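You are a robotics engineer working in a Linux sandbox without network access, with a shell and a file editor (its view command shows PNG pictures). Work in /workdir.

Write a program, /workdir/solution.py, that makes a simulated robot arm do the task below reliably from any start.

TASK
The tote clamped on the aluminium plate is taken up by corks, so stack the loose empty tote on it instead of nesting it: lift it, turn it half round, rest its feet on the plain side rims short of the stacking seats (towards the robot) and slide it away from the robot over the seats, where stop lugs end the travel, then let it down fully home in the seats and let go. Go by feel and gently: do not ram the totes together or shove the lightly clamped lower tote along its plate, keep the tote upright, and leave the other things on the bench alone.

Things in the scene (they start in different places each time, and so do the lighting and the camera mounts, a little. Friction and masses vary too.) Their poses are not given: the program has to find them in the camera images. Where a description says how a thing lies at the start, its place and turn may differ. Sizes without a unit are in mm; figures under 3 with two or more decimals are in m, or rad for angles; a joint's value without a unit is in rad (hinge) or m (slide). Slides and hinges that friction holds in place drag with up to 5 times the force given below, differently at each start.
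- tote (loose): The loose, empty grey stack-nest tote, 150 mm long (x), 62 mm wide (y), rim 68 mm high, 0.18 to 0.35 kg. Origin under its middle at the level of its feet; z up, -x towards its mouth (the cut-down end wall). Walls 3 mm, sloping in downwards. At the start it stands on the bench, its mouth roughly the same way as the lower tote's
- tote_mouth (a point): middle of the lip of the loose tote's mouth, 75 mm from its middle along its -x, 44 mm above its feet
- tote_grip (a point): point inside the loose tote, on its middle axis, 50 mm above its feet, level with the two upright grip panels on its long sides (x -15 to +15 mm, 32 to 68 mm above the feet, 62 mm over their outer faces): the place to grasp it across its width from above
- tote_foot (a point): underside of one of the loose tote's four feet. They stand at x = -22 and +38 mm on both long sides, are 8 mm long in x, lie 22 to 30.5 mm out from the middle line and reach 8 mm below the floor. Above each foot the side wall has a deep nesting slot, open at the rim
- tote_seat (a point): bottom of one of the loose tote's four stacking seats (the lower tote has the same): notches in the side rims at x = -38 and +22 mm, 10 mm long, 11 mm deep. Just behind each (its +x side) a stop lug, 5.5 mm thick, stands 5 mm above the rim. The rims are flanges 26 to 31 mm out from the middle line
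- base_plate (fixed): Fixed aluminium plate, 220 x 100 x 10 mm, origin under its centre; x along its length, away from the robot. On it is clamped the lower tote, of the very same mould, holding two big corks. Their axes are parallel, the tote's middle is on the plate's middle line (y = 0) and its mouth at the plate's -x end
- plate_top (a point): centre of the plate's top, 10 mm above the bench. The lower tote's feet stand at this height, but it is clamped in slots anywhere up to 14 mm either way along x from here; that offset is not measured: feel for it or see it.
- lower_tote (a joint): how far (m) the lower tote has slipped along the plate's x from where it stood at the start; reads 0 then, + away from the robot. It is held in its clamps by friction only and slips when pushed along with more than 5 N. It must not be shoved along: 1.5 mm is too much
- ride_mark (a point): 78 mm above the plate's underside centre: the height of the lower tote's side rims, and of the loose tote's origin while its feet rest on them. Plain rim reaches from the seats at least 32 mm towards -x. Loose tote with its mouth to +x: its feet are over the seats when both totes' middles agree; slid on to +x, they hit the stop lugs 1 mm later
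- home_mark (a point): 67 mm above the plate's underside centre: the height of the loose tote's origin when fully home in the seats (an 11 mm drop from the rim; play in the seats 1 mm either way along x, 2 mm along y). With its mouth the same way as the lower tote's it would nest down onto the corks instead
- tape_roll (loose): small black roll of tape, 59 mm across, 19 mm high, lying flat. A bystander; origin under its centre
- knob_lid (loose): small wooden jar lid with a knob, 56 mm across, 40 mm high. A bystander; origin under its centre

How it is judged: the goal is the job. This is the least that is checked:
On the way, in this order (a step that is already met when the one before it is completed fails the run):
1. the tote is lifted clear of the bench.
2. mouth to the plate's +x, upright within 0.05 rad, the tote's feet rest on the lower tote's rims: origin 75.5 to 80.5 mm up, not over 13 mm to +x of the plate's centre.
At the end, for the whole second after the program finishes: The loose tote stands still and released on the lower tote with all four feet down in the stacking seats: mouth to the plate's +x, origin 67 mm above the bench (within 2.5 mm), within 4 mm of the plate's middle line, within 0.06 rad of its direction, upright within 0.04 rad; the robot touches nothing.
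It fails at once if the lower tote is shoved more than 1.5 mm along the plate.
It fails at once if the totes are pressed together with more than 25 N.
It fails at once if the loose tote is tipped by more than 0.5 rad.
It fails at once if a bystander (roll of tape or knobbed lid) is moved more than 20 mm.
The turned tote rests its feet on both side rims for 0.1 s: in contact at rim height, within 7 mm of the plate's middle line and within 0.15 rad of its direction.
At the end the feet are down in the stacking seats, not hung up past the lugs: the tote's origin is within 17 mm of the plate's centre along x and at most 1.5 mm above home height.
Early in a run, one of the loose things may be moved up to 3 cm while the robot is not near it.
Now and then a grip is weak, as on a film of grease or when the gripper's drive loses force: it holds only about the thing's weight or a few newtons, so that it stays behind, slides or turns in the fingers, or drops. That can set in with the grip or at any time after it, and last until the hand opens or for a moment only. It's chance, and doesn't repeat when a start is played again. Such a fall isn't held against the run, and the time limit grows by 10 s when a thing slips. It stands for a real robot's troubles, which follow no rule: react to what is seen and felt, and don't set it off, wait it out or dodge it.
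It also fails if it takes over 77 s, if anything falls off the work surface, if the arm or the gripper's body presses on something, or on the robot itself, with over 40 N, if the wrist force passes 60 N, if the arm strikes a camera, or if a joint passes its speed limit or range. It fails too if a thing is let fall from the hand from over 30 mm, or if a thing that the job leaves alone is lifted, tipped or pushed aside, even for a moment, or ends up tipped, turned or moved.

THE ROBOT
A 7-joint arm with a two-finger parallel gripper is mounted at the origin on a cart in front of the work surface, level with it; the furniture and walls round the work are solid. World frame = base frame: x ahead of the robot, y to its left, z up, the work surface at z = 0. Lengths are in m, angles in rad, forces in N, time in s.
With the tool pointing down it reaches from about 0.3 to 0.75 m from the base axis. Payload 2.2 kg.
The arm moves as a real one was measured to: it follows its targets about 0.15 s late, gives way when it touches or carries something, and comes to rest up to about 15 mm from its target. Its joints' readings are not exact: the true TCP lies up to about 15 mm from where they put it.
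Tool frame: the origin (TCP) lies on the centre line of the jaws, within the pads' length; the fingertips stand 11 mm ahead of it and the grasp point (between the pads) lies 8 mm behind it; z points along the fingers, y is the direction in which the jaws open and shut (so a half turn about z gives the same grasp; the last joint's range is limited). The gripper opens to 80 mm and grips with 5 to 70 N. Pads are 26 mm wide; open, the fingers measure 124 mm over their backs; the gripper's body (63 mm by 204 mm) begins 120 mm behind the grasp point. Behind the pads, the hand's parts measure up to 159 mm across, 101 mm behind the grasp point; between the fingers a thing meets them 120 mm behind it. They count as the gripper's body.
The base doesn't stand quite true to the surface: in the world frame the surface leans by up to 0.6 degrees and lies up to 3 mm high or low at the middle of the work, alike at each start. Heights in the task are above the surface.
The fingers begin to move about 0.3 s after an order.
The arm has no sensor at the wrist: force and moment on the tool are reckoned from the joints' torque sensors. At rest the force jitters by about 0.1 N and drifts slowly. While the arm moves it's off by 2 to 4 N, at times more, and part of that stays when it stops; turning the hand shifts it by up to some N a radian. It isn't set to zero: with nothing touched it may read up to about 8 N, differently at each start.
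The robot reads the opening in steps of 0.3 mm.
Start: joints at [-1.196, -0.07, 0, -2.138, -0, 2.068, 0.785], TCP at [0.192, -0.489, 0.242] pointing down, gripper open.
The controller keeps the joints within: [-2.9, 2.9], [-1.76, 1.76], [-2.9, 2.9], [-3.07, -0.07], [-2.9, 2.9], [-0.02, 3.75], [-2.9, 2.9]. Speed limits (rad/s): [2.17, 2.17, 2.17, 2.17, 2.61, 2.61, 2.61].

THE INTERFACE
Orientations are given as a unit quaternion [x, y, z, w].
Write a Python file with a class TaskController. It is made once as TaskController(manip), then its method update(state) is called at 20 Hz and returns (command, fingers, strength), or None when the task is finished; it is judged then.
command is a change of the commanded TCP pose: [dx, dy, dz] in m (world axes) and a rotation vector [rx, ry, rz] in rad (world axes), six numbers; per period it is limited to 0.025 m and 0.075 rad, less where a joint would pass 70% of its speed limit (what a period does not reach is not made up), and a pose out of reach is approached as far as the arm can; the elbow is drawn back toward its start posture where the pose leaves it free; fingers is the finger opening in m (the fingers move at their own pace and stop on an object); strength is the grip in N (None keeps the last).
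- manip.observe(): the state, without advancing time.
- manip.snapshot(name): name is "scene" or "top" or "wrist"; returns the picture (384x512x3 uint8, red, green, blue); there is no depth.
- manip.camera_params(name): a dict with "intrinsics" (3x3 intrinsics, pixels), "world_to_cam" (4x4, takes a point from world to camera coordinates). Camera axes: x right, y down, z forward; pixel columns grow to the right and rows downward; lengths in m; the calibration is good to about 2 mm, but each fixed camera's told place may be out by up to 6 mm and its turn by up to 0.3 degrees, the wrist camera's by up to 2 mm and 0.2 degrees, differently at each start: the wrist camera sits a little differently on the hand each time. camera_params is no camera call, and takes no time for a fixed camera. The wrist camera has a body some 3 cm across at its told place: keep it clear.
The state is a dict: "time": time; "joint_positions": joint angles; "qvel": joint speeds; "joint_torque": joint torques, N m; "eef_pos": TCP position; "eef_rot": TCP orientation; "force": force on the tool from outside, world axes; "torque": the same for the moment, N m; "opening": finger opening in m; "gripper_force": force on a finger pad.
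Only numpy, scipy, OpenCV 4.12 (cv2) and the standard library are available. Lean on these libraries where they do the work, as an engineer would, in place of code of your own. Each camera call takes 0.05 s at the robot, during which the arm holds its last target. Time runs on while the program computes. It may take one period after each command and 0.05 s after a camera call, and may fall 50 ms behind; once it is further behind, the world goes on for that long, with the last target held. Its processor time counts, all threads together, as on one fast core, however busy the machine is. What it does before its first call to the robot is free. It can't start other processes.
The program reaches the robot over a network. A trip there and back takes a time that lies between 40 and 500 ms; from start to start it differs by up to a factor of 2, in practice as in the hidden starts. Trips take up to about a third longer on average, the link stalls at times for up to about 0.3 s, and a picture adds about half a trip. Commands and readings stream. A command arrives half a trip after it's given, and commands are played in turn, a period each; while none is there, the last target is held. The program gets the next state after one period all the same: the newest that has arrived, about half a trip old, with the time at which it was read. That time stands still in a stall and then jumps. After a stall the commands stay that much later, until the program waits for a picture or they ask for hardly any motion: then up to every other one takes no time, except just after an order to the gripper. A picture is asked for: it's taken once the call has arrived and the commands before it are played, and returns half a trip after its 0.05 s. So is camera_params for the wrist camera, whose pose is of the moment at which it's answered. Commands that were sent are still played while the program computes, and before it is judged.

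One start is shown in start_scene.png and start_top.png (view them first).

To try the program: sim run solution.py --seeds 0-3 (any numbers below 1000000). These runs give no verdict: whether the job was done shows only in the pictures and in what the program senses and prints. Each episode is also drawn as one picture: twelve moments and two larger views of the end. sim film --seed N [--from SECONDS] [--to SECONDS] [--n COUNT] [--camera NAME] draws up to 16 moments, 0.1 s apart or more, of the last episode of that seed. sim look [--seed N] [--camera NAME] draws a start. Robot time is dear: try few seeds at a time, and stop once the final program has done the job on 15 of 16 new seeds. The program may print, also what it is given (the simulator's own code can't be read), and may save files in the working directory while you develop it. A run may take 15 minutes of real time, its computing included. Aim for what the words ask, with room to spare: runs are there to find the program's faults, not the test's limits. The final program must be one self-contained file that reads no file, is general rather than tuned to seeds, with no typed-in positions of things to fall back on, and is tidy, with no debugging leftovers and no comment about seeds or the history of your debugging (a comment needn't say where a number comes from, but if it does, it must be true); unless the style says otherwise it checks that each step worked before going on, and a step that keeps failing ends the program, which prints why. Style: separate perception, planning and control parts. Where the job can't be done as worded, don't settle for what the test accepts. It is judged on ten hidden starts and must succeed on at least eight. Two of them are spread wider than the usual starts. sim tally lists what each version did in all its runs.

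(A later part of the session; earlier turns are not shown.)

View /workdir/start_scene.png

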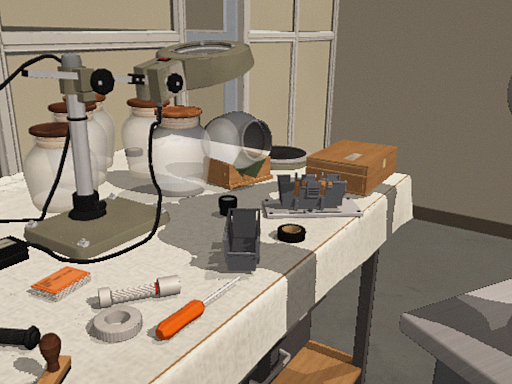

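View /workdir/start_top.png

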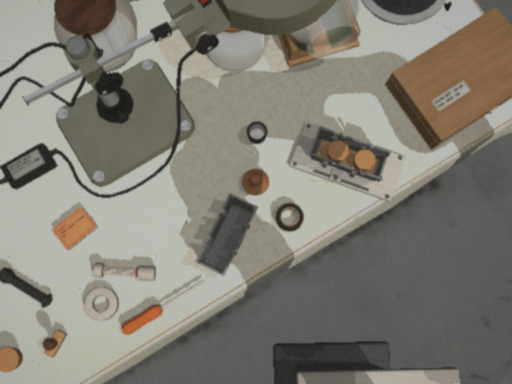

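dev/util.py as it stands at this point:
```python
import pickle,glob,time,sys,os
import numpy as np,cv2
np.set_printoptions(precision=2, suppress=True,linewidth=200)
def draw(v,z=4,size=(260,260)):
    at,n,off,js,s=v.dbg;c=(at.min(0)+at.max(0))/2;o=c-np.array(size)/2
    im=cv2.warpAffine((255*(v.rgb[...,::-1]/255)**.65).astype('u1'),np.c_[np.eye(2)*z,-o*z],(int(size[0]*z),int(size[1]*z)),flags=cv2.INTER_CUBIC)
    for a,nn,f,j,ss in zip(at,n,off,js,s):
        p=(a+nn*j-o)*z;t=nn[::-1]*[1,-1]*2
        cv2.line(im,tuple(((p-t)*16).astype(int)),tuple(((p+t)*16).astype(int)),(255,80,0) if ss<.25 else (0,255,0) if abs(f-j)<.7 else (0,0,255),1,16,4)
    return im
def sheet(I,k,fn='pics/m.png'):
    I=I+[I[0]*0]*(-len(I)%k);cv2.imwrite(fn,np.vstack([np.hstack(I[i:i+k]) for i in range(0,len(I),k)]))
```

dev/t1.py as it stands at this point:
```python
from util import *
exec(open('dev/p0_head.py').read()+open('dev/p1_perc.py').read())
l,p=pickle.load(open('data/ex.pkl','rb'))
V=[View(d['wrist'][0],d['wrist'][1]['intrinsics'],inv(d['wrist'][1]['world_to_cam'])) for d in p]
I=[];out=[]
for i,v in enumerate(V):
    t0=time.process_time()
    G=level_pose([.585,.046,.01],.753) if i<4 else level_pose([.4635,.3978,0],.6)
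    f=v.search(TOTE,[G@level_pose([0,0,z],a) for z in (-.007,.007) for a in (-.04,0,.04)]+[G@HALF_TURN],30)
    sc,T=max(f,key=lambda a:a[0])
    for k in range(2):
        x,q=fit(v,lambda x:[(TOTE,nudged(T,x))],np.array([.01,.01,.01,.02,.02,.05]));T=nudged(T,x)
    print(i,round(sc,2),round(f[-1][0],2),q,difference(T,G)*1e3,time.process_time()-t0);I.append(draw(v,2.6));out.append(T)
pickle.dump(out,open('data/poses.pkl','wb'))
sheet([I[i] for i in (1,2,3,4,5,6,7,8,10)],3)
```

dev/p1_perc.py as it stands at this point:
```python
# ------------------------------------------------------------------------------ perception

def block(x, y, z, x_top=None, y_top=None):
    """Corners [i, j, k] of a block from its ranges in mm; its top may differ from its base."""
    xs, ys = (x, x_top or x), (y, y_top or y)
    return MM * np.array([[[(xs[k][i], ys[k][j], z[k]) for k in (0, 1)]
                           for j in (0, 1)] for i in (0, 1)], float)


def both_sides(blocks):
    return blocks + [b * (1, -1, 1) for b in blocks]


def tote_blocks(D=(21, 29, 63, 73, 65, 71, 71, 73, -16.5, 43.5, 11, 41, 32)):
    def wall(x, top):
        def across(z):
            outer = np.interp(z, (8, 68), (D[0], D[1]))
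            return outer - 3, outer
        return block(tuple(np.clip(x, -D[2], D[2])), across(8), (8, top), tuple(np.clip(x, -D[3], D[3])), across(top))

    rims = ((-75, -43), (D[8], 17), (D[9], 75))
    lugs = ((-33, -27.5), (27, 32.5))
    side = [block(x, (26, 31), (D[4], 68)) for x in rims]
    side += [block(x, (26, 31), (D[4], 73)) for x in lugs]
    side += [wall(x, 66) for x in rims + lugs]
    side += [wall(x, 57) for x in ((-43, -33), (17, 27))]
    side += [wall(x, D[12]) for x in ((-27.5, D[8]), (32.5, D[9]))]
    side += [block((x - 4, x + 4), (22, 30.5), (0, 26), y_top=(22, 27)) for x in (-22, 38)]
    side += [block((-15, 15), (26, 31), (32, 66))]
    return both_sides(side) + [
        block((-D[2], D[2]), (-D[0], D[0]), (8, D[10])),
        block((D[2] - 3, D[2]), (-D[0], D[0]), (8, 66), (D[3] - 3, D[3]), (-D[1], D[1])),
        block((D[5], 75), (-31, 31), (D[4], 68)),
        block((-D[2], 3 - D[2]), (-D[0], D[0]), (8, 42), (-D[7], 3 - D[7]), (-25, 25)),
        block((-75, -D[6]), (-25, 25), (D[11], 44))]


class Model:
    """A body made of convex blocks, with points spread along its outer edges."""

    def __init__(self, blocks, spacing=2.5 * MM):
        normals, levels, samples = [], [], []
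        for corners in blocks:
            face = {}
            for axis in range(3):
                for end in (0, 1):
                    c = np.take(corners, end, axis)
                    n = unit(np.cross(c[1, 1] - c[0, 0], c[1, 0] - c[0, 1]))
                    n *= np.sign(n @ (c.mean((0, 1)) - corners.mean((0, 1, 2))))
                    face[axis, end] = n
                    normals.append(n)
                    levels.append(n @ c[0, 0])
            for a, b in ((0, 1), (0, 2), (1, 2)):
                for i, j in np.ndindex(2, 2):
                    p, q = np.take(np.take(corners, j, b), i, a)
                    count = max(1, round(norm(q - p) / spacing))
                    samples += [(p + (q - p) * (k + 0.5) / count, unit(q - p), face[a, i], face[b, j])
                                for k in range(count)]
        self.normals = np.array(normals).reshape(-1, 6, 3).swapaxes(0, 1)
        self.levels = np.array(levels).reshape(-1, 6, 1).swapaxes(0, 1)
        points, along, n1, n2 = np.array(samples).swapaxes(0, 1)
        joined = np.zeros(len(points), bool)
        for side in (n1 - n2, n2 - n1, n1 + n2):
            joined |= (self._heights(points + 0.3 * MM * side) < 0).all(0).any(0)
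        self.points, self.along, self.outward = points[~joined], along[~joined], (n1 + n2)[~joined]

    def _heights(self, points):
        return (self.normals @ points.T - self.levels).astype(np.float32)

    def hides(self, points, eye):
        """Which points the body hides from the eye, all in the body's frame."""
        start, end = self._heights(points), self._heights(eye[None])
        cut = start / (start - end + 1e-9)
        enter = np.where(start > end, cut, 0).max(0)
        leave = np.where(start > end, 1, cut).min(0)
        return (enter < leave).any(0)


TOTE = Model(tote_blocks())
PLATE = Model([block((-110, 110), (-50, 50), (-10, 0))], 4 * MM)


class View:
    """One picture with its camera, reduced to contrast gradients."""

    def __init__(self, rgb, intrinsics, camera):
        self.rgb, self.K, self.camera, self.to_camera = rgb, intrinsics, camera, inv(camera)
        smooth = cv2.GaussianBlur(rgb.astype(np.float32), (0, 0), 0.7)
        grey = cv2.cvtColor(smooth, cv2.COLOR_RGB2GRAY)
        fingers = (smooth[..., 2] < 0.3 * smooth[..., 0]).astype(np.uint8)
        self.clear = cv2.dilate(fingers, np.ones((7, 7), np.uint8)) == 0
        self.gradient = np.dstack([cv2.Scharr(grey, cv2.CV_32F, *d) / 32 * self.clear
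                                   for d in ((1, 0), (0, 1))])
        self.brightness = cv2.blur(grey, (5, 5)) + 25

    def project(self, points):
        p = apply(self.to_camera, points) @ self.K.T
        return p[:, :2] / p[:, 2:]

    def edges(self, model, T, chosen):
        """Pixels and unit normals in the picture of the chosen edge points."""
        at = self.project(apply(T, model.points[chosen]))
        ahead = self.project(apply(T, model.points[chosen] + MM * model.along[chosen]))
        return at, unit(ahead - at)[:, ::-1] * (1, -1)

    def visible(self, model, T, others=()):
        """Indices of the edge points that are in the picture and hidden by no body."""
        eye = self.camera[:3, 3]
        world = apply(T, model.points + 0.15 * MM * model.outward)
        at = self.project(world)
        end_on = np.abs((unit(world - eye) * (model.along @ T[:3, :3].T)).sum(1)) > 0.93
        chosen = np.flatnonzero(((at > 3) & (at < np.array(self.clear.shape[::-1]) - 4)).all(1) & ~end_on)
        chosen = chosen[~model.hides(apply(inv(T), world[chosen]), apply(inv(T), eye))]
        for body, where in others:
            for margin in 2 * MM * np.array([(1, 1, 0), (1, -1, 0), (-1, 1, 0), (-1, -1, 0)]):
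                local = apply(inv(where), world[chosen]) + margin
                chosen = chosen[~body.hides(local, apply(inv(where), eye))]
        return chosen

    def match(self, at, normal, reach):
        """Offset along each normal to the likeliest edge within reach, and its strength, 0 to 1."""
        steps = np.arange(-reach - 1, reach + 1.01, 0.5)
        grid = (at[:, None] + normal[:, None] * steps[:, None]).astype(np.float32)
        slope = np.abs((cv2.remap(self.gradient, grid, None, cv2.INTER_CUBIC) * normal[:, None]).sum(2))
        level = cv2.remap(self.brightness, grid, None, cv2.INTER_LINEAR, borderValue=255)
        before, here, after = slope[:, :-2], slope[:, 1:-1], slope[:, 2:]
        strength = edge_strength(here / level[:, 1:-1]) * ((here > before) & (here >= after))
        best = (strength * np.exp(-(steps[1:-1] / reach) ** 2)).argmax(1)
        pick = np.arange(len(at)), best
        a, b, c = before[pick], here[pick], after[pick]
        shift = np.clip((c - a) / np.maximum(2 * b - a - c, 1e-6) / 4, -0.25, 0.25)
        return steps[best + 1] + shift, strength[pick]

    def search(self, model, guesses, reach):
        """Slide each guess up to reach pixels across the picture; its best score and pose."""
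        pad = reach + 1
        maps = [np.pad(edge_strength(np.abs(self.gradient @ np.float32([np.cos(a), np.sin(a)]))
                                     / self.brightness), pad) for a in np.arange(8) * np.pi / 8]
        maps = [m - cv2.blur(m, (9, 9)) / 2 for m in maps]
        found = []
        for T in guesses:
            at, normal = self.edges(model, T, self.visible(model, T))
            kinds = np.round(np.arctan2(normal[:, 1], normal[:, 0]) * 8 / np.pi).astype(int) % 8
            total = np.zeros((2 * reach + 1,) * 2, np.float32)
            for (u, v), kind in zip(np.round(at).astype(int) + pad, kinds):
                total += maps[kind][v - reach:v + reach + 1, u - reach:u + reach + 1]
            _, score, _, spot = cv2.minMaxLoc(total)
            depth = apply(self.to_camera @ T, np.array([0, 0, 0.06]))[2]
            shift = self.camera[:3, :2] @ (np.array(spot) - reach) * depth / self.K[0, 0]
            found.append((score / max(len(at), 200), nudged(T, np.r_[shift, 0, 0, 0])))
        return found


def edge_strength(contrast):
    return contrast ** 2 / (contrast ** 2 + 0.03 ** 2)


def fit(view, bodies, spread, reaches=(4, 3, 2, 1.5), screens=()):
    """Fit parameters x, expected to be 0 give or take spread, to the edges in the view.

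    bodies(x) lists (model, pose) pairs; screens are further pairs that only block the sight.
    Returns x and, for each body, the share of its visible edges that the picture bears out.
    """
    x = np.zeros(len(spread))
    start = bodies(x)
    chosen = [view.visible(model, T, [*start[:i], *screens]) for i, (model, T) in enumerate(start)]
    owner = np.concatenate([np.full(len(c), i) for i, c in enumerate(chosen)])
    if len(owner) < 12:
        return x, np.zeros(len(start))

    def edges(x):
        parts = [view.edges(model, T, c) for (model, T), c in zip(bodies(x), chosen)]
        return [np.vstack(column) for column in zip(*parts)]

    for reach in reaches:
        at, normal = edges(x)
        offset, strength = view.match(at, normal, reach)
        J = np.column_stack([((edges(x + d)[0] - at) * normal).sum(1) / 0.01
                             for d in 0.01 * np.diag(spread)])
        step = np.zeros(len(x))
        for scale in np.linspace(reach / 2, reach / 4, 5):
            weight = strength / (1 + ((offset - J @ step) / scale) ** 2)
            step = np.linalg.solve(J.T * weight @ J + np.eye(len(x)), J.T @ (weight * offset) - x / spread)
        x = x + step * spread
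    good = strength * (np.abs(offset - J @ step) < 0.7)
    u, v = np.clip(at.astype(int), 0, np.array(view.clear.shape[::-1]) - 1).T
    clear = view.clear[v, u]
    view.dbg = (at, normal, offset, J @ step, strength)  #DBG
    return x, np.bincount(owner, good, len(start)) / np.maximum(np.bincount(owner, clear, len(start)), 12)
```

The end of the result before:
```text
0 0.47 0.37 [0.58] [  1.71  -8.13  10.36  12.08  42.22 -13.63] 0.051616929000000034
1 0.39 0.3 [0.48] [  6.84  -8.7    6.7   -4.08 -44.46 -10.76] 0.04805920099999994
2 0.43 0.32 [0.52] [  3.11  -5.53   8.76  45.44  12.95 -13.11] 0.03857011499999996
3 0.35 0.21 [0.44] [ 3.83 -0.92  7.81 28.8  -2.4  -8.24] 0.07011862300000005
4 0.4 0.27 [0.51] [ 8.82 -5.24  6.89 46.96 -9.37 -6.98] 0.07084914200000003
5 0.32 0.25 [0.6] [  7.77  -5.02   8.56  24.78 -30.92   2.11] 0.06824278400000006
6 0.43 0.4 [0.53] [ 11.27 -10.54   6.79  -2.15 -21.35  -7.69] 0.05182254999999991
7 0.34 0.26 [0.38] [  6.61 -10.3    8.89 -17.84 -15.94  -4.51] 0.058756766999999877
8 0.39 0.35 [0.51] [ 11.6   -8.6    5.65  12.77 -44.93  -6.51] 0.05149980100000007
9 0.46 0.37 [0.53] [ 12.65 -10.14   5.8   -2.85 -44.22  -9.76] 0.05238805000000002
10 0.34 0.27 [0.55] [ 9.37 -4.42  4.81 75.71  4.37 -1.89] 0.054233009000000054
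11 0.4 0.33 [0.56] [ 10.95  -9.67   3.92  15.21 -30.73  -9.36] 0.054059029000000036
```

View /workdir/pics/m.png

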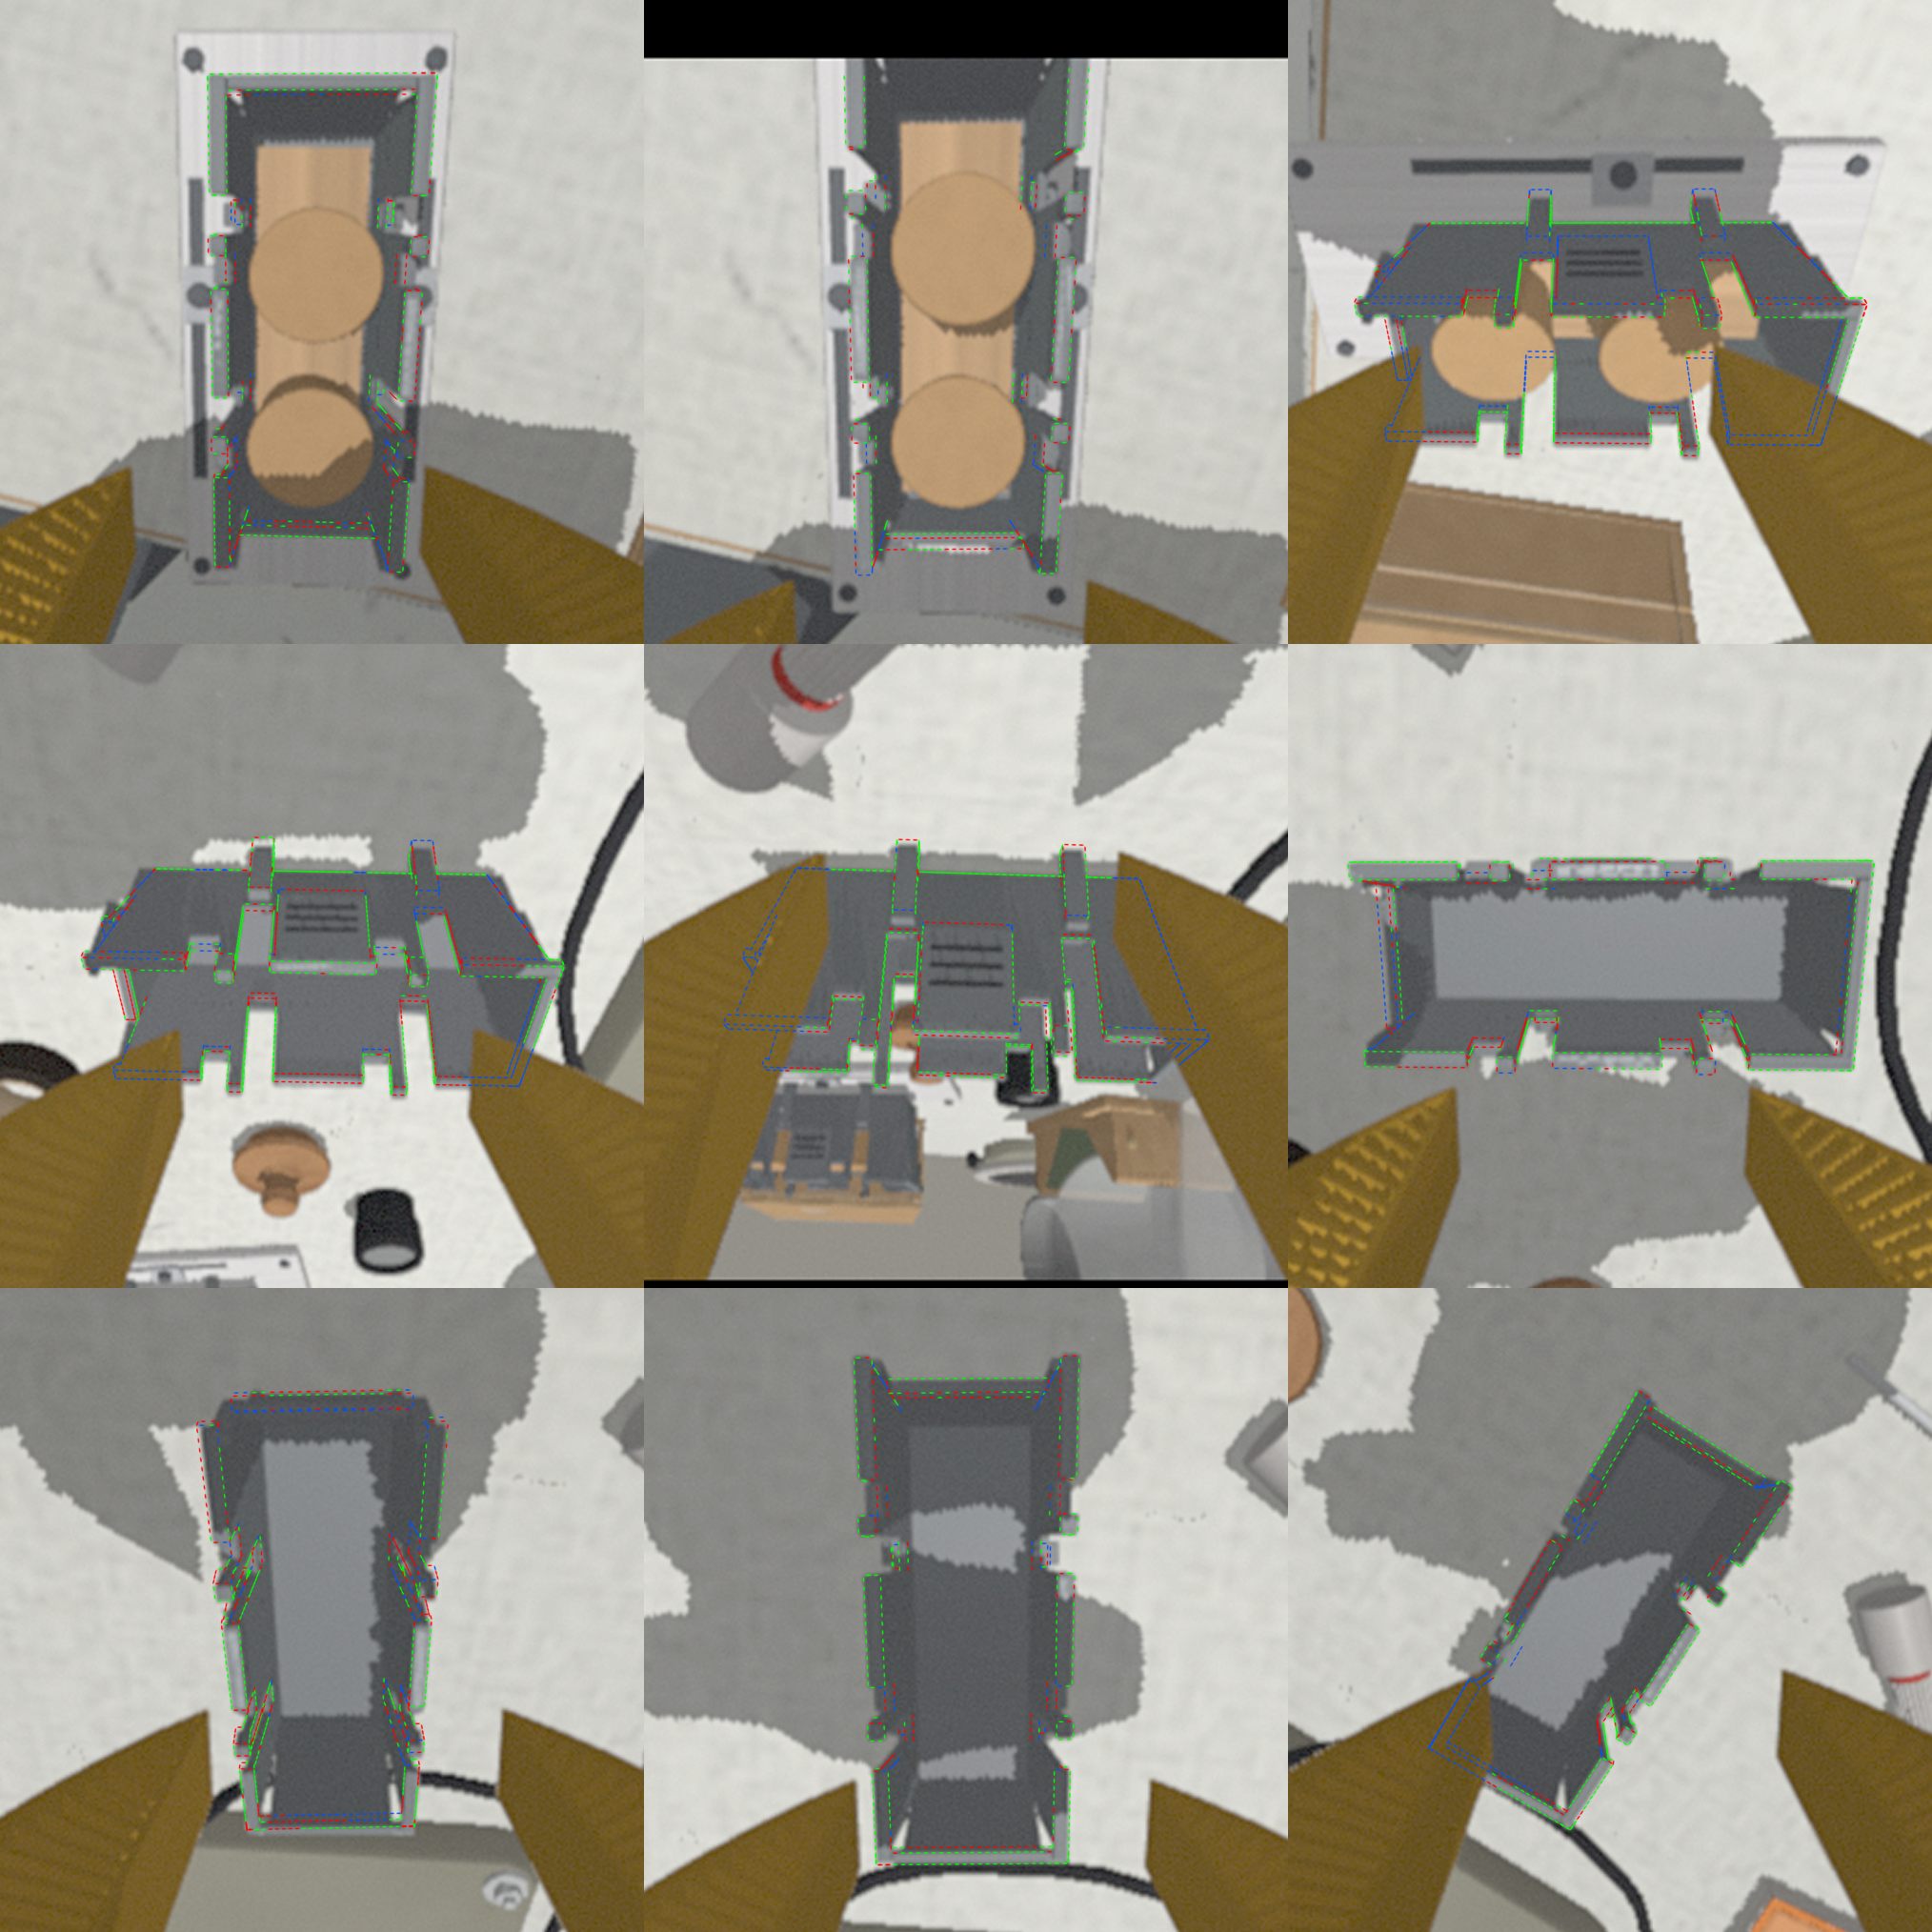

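```bash
cd /workdir; python3 - <<'E'
s=open('dev/p1_perc.py').read()
s=s.replace("def __init__(self, blocks, spacing=2.5 * MM):","def __init__(self, blocks, marks, spacing):")
s=s.replace('''                    count = max(1, round(norm(q - p) / spacing))
                    samples += [(p + (q - p) * (k + 0.5) / count, unit(q - p), face[a, i], face[b, j])
                                for k in range(count)]
''','''                    lines.append((p, q, face[a, i], face[b, j]))
        lines += [(p * MM, q * MM, (0, 0, 1), (0, 0, 1)) for loop in map(np.array, marks)
                  for p, q in zip(loop, np.roll(loop, 1, 0))]
        for p, q, n1, n2 in lines:
            count = max(1, round(norm(q - p) / spacing))
            samples += [(p + (q - p) * (k + 0.5) / count, unit(q - p), n1, n2) for k in range(count)]
''').replace("normals, levels, samples = [], [], []","normals, levels, lines, samples = [], [], [], []")
s=s.replace("        self.points, self.along, self.outward =","        joined &= (n1 != n2).any(1)\n        self.dbg = (points, ~joined)  #DBG\n        self.points, self.along, self.outward =")
s=s.replace("TOTE = Model(tote_blocks())\nPLATE = Model([block((-110, 110), (-50, 50), (-10, 0))], 4 * MM)","#MODELS")
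open('dev/p1_perc.py','w').write(s)
E
cat > dev/ba.py <<'E'
from util import *
import builtins
exec(open('dev/p0_head.py').read()+open('dev/p1_perc.py').read())
D0=dict(y0=21,y1=29,x0=61,x1=73,rz=65,ex=71,lx=71,mx=72,s1=-16.5,s2=43.5,lz=41,sz=32,fz=26,fy=29,e0=62,e1=74,flx=58,fly=19,flz=11,lo=75,bx=100,by=43,br=3.5,bz=1,slx=60,sl0=40.5,sl1=45.5,ry0=26,ry1=31,pz=10,off=13,py=50,px=110,rx=75)
SD={k:2. for k in D0};SD.update(ry0=.01,ry1=.01,pz=.01,py=.01,px=.01,rx=.01)
for a in sys.argv[1:]: SD[a]=1.
def models(D):
    d=type('d',(),D)
    def wall(x, top):
        def across(z):
            outer = np.interp(z, (8, 68), (d.y0, d.y1)); return outer - 3, outer
        c=lambda l:tuple(np.sign(v)*l if abs(v)>60 else v for v in x)
        return block(c(d.x0), across(8), (8, top), c(d.x1), across(top))
    rims = ((-d.rx, -43), (d.s1, 17), (d.s2, d.rx));lugs = ((-33, -27.5), (27, 32.5))
    side = [block(x, (d.ry0, d.ry1), (d.rz, 68)) for x in rims]
    side += [block(x, (d.ry0, d.ry1), (d.rz, 73)) for x in lugs]
    side += [wall(x, 66) for x in rims + lugs]
    side += [wall(x, 57) for x in ((-43, -33), (17, 27))]
    side += [wall(x, d.sz) for x in ((-27.5, d.s1), (32.5, d.s2))]
    side += [block((x - 4, x + 4), (22, 30.5), (0, d.fz), y_top=(22, d.fy)) for x in (-22, 38)]
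    side += [block((-15, 15), (26, d.ry1), (32, 66))]
    T=Model(both_sides(side) + [block((-d.x0, d.x0), (-d.y0, d.y0), (8, 9)),
        block((d.e0 - 3, d.e0), (-d.y0, d.y0), (8, 66), (d.e1 - 3, d.e1), (-26, 26)),
        block((d.ex, d.rx), (-d.ry1, d.ry1), (d.rz, 68)),
        block((-d.e0, 3 - d.e0), (-d.y0, d.y0), (8, 42), (-d.mx, 3 - d.mx), (-23, 23)),
        block((-d.lo, -d.lx), (-23, 23), (d.lz, 44))],[[(a*d.flx,b*d.fly,d.flz) for a,b in ((1,1),(1,-1),(-1,-1),(-1,1))]],2.5*MM)
    k=np.flatnonzero((T.outward==[0,0,2]).all(1));T.outward[k]=np.c_[-np.sign(T.points[k,:2])*12,np.ones(len(k))*5]
    A=np.arange(8)*np.pi/4
    P=Model([block((-d.px,d.px),(-d.py,d.py),(-10,0))],[[(a*d.bx+d.br*np.cos(t),b*d.by+d.br*np.sin(t),d.bz) for t in A] for a in (1,-1) for b in (1,-1)]+[[(x,b*y,0.2) for x,y in ((-d.slx,d.sl0),(d.slx,d.sl0),(d.slx,d.sl1),(-d.slx,d.sl1))] for b in (1,-1)],4*MM)
    return T,P
rec=[];play=None
def round(v,*a):
    if a: return builtins.round(v,*a)
    if play is not None: return next(play)
    rec.append(builtins.round(v));return rec[-1]
l,p=pickle.load(open('data/ex.pkl','rb'));O=pickle.load(open('data/poses.pkl','rb'))
V=[View(d['wrist'][0],d['wrist'][1]['intrinsics'],inv(d['wrist'][1]['world_to_cam'])) for d in p]
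names=list(D0);nd=len(names);N=len(V)
sd=np.r_[[SD[k] for k in names],[.02]*12,[.002]*3,[.003]*3,.01,.05,np.tile([.0007]*3+[.002]*3,N)];X=np.zeros(len(sd))
G=[level_pose([.585,.046,.01],.753),level_pose([.4635,.3978,0],.6)];X[nd:nd+12]=[.004,-.007,.008,0,0,-.012,.009,-.008,.006,0,0,-.007]
def Tof(X,i):
    g=int(i>=4);v=V[i];return v.camera@pose(X[nd+12:nd+15],X[nd+15:nd+18])@v.to_camera@nudged(G[g],X[nd+6*g:nd+6*g+6]+X[nd+20+6*i:][:6])
for i in range(N): X[nd+20+6*i:][:3]=apply(O[i],np.array([0,0,.06]))-apply(Tof(X,i),np.array([0,0,.06]))
def proj(X,i,P):
    c=apply(V[i].to_camera@Tof(X,i),P);u=c[:,:2]/c[:,2:];K=V[i].K
    return u*(1+X[nd+18]+X[nd+19]*(u*u).sum(1))[:,None]*K[0,0]+K[:2,2]
Dof=lambda X:{k:D0[k]+X[j] for j,k in enumerate(names)}
for reach in (4,3,3,2,2,1.5,1.5,1.5):
    rec=[];play=None;T,P=models(Dof(X))
    def pts(X):
        global play;play=iter(rec);D=Dof(X);a,b=models(D);return np.vstack([a.dbg[0][T.dbg[1]],b.dbg[0][P.dbg[1]]-[D['off']*MM,0,(D['pz']-10)*MM]])
    P0=pts(X);dP=[pts(X+np.eye(len(X))[j]*sd[j]*.01) for j in range(nd)];AL=np.vstack([T.along,P.along]);Js=[];rs=[];ws=[];dbg=[]
    for i,v in enumerate(V):
        c=v.visible(T,Tof(X,i))
        if i<4: c=np.r_[c[T.outward[c,2]<4],len(T.points)+v.visible(P,Tof(X,i)@pose([-Dof(X)['off']*MM,0,0]),[(T,Tof(X,i))])]
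        at=proj(X,i,P0[c]);n=unit(proj(X,i,P0[c]+AL[c]*MM)-at)[:,::-1]*(1,-1);o,s=v.match(at,n,reach)
        Js.append(np.column_stack([((proj(X+np.eye(len(X))[j]*sd[j]*.01,i,(dP[j] if j<nd else P0)[c])-at)*n).sum(1)/.01 for j in range(len(X))]));rs.append(o);ws.append(s);v.dbg=[at,n,o,0,s]
    J=np.vstack(Js);r=np.concatenate(rs);s=np.concatenate(ws);st=0*X
    for sc in np.linspace(reach/2,reach/4,5):
        w=s/(1+((r-J@st)/sc)**2);st=np.linalg.solve(J.T*w@J+np.eye(len(X)),J.T@(w*r)-X/sd)
    X+=st*sd;print(reach,(s*(abs(r-J@st)<.5)).sum()/s.sum())
for v,J in zip(V,Js): v.dbg[3]=J@st
print({k:round(float(x),1) for k,x in Dof(X).items()});print(X[nd:nd+20]*1e3);print(X[nd+20:].reshape(-1,6)*1e3)
sheet([draw(V[i],2.5) for i in (1,2,3,4,5,6,7,8,10)],3)
E
OMP_NUM_THREADS=1 python3 dev/ba.py ry0 ry1 py px rx | grep -A1 y0; OMP_NUM_THREADS=1 python3 dev/ba.py
```

View /workdir/pics/m.png

```text
{'y0': 24.1, 'y1': 30.0, 'x0': 67.1, 'x1': 74.6, 'rz': 67.6, 'ex': 71.0, 'lx': 73.5, 'mx': 73.2, 's1': -16.5, 's2': 43.6, 'lz': 35.5, 'sz': 30.7, 'fz': 28.9, 'fy': 30.4, 'e0': 67.0, 'e1': 75.0, 'flx': 57.6, 'fly': 21.2, 'flz': 11.1, 'lo': 73.5, 'bx': 103.3, 'by': 44.4, 'br': 0.8, 'bz': 1.4, 'slx': 58.9, 'sl0': 40.2, 'sl1': 45.7, 'ry0': 26.2, 'ry1': 30.8, 'pz': 10.0, 'off': 10.3, 'py': 48.4, 'px': 109.0, 'rx': 74.6}
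[  5.61  -6.75   4.06  -1.78 -27.22  -6.6   10.8  -10.29   3.91   7.55 -30.2   -1.18   0.71   0.96  -2.47  -2.39   1.48   6.25   6.01   6.4 ]
4 0.5303918314803835
3 0.5889945053507419
3 0.6233703794164649
2 0.651118389708921
2 0.6519564533060599
1.5 0.6759667244646709
1.5 0.6690660448917021
1.5 0.6761977251040965
{'y0': 24.2, 'y1': 30.0, 'x0': 67.6, 'x1': 74.7, 'rz': 67.7, 'ex': 71.3, 'lx': 73.8, 'mx': 73.5, 's1': -16.5, 's2': 43.7, 'lz': 35.1, 'sz': 30.8, 'fz': 28.9, 'fy': 30.4, 'e0': 62.0, 'e1': 75.3, 'flx': 57.8, 'fly': 21.3, 'flz': 11.0, 'lo': 73.7, 'bx': 103.5, 'by': 44.3, 'br': 1.8, 'bz': 2.6, 'slx': 58.6, 'sl0': 40.3, 'sl1': 45.8, 'ry0': 26.0, 'ry1': 31.0, 'pz': 10.0, 'off': 10.9, 'py': 50.0, 'px': 110.0, 'rx': 75.0}
[  5.94  -6.69   4.49  -0.82 -31.71  -7.13  10.82 -10.2    3.95   7.65 -30.76  -1.8    0.72   1.07  -2.68  -1.62   1.27   5.65   3.48 -10.91]
[[ 0.32 -0.9  -0.15  0.18 -0.55 -1.05]
 [-0.41 -0.5  -0.31  0.29 -0.08 -0.36]
 [-0.15 -0.33  0.64  0.93 -0.15 -0.07]
 [ 0.24  1.72 -0.19 -1.41  0.47  1.41]
 [-0.13  0.09 -0.27  0.79 -0.1  -1.72]
 [-0.82  0.19  1.62  0.37 -1.11  1.26]
 [-0.54 -0.11 -0.31 -0.95 -0.52  0.69]
 [-1.03  2.02  1.46  1.34  0.01  0.74]
 [-0.16 -0.27 -0.64 -1.33  0.06  0.4 ]
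 [ 0.14 -0.8  -0.11 -0.95 -0.25 -0.29]
 [ 1.3  -0.37  0.05  0.04  0.66 -0.13]
 [ 1.25 -0.77 -1.79  0.76  0.95 -0.95]]
```

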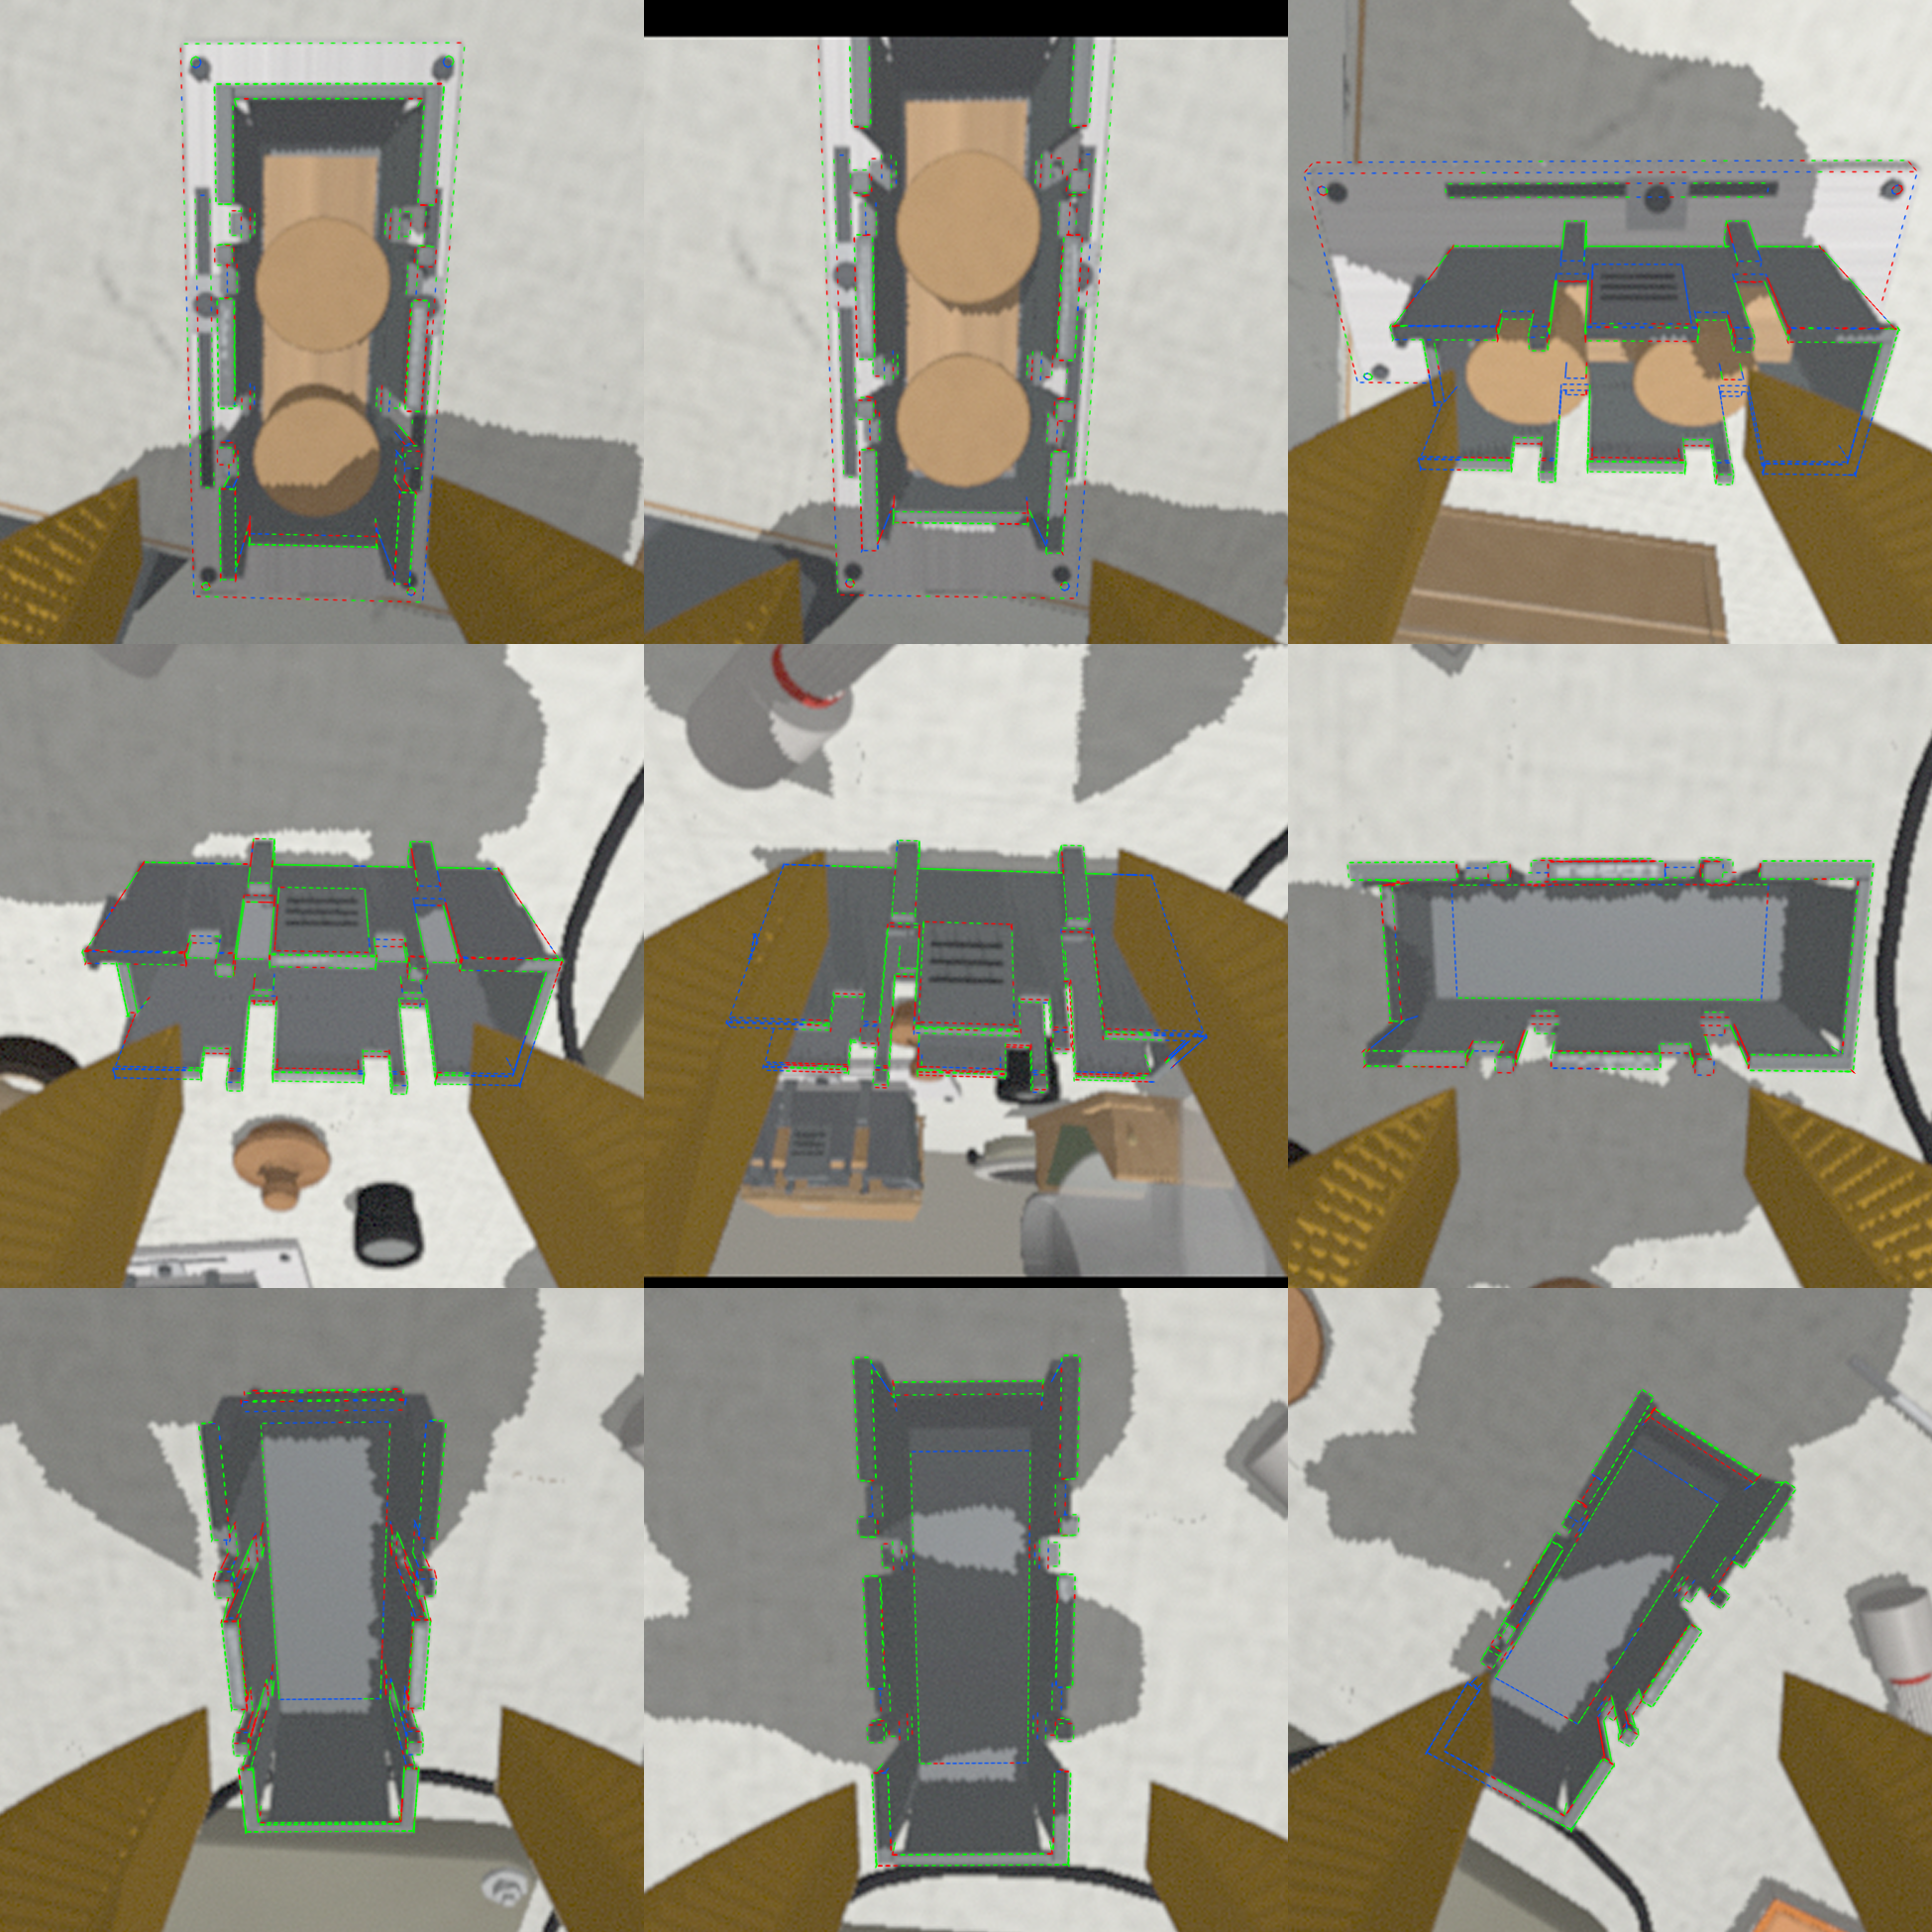

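```bash
cd /workdir; python3 - <<'E'
s=open('dev/ba.py').read()
s=s.replace("SD={k:2.","D0.update(y0=24,y1=30,x0=67,x1=71.5,e0=67,e1=75,flx=64,fly=21.3,bx=100,by=42,br=3.8,off=11,sz=31,fz=29,fy=30.4,lo=74,lx=70,mx=71.5,wz=38,ly=26,sy=25,gy=31)\nSD={k:1.")
s=s.replace("return block(c(d.x0), across(8), (8, top), c(d.x1), across(top))","return block(c(d.x0), across(8), (8, top), None, across(top)) if not base else block(x,across(base),(base,top),None,across(top))").replace("def wall(x, top)","def wall(x, top, base=0)")
s=s.replace("    side += [wall(x, 57) for","    side += [wall(x, 66, d.wz) for x in ((-d.x1,-d.x0),(d.x0,d.x1))]+[block(x,(d.sy,31),(54,57)) for x in ((-43, -33), (17, 27))]\n    side += [wall(x, 56) for").replace("(-23, 23)","(-d.ly,d.ly)").replace("(26, d.ry1), (32","(26, d.gy), (32")
s=s.replace("[.004,-.007,.008,0,0,-.012,.009,-.008,.006,0,0,-.007]","[.0059,-.0067,.0045,0,-.031,-.007,.0108,-.0102,.004,0.007,-.031,-.002];X[nd+12:nd+18]=[.0007,.001,-.002,-.0016,.0013,.005]")
s=s.replace("(4,3,3,2,2,1.5,1.5,1.5)","(3,3,2,2,1.5,1.5,1.5,1.2,1.2)").replace("(1,2,3,4,5,6,7,8,10)","(1,2,3,4,6,8)")
open('dev/ba.py','w').write(s)
E
OMP_NUM_THREADS=1 python3 dev/ba.py ry0 ry1 py px rx pz| grep -A1 y0; OMP_NUM_THREADS=1 python3 dev/ba.py py px
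```

View /workdir/pics/m.png

```text
{'y0': 24.1, 'y1': 30.0, 'x0': 68.8, 'x1': 74.3, 'rz': 67.6, 'ex': 71.1, 'lx': 69.1, 'mx': 72.1, 's1': -16.5, 's2': 43.7, 'lz': 40.9, 'sz': 33.1, 'fz': 29.0, 'fy': 30.4, 'e0': 67.1, 'e1': 75.1, 'flx': 65.1, 'fly': 21.3, 'flz': 10.9, 'lo': 73.6, 'bx': 100.0, 'by': 42.9, 'br': 4.1, 'bz': 1.1, 'slx': 60.1, 'sl0': 40.2, 'sl1': 45.8, 'ry0': 26.2, 'ry1': 30.9, 'pz': 10.3, 'off': 9.5, 'py': 50.5, 'px': 108.6, 'rx': 74.7, 'wz': 37.9, 'ly': 25.6, 'sy': 25.9, 'gy': 31.1}
[  5.62  -6.79   4.39  -2.72 -27.21  -5.95  10.75 -10.19   4.15   6.56 -27.93  -0.92   0.83   0.91  -1.92  -2.24   0.77   6.68   5.22   6.7 ]
3 0.6336711799208748
3 0.638927860123025
2 0.6759757992104497
2 0.6796297979032971
1.5 0.6965450017787574
1.5 0.6996729328316663
1.5 0.701263542503983
1.2 0.7264409765451568
1.2 0.7252850248903506
{'y0': 24.1, 'y1': 30.0, 'x0': 68.8, 'x1': 74.4, 'rz': 67.7, 'ex': 71.3, 'lx': 69.2, 'mx': 72.1, 's1': -16.5, 's2': 43.8, 'lz': 40.9, 'sz': 33.2, 'fz': 29.1, 'fy': 30.4, 'e0': 67.2, 'e1': 75.3, 'flx': 65.2, 'fly': 21.3, 'flz': 11.0, 'lo': 73.6, 'bx': 100.1, 'by': 42.9, 'br': 4.1, 'bz': 1.0, 'slx': 60.0, 'sl0': 40.3, 'sl1': 45.8, 'ry0': 26.0, 'ry1': 31.0, 'pz': 10.0, 'off': 9.5, 'py': 50.5, 'px': 108.7, 'rx': 75.0, 'wz': 37.9, 'ly': 25.6, 'sy': 25.9, 'gy': 31.1}
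[  5.71  -6.75   4.82  -1.55 -29.42  -6.34  10.76 -10.14   4.22   6.69 -28.15  -1.45   0.88   0.95  -2.2   -1.67   0.51   6.15   3.66  -7.92]
[[ 0.4  -0.96  0.01  0.18 -0.52 -0.85]
 [-0.34 -0.51 -0.29  0.15  0.2  -0.39]
 [-0.29 -0.52  0.42  0.53 -0.03 -0.14]
 [ 0.24  1.97 -0.13 -0.88  0.05  1.31]
 [-0.39  0.3  -0.08  0.98 -0.41 -1.81]
 [-0.77  0.07  1.37  0.73 -1.2   0.71]
 [-0.71 -0.27 -0.04 -1.27  0.18  0.52]
 [-0.39  2.36  1.    0.75  0.44  1.03]
 [-0.26 -0.39 -0.51 -1.33  0.03  0.62]
 [ 0.19 -0.8  -0.13 -0.77 -0.38 -0.24]
 [ 1.22 -0.44  0.12  0.24  0.2   0.07]
 [ 1.13 -0.85 -1.71  0.74  0.86 -0.92]]
```

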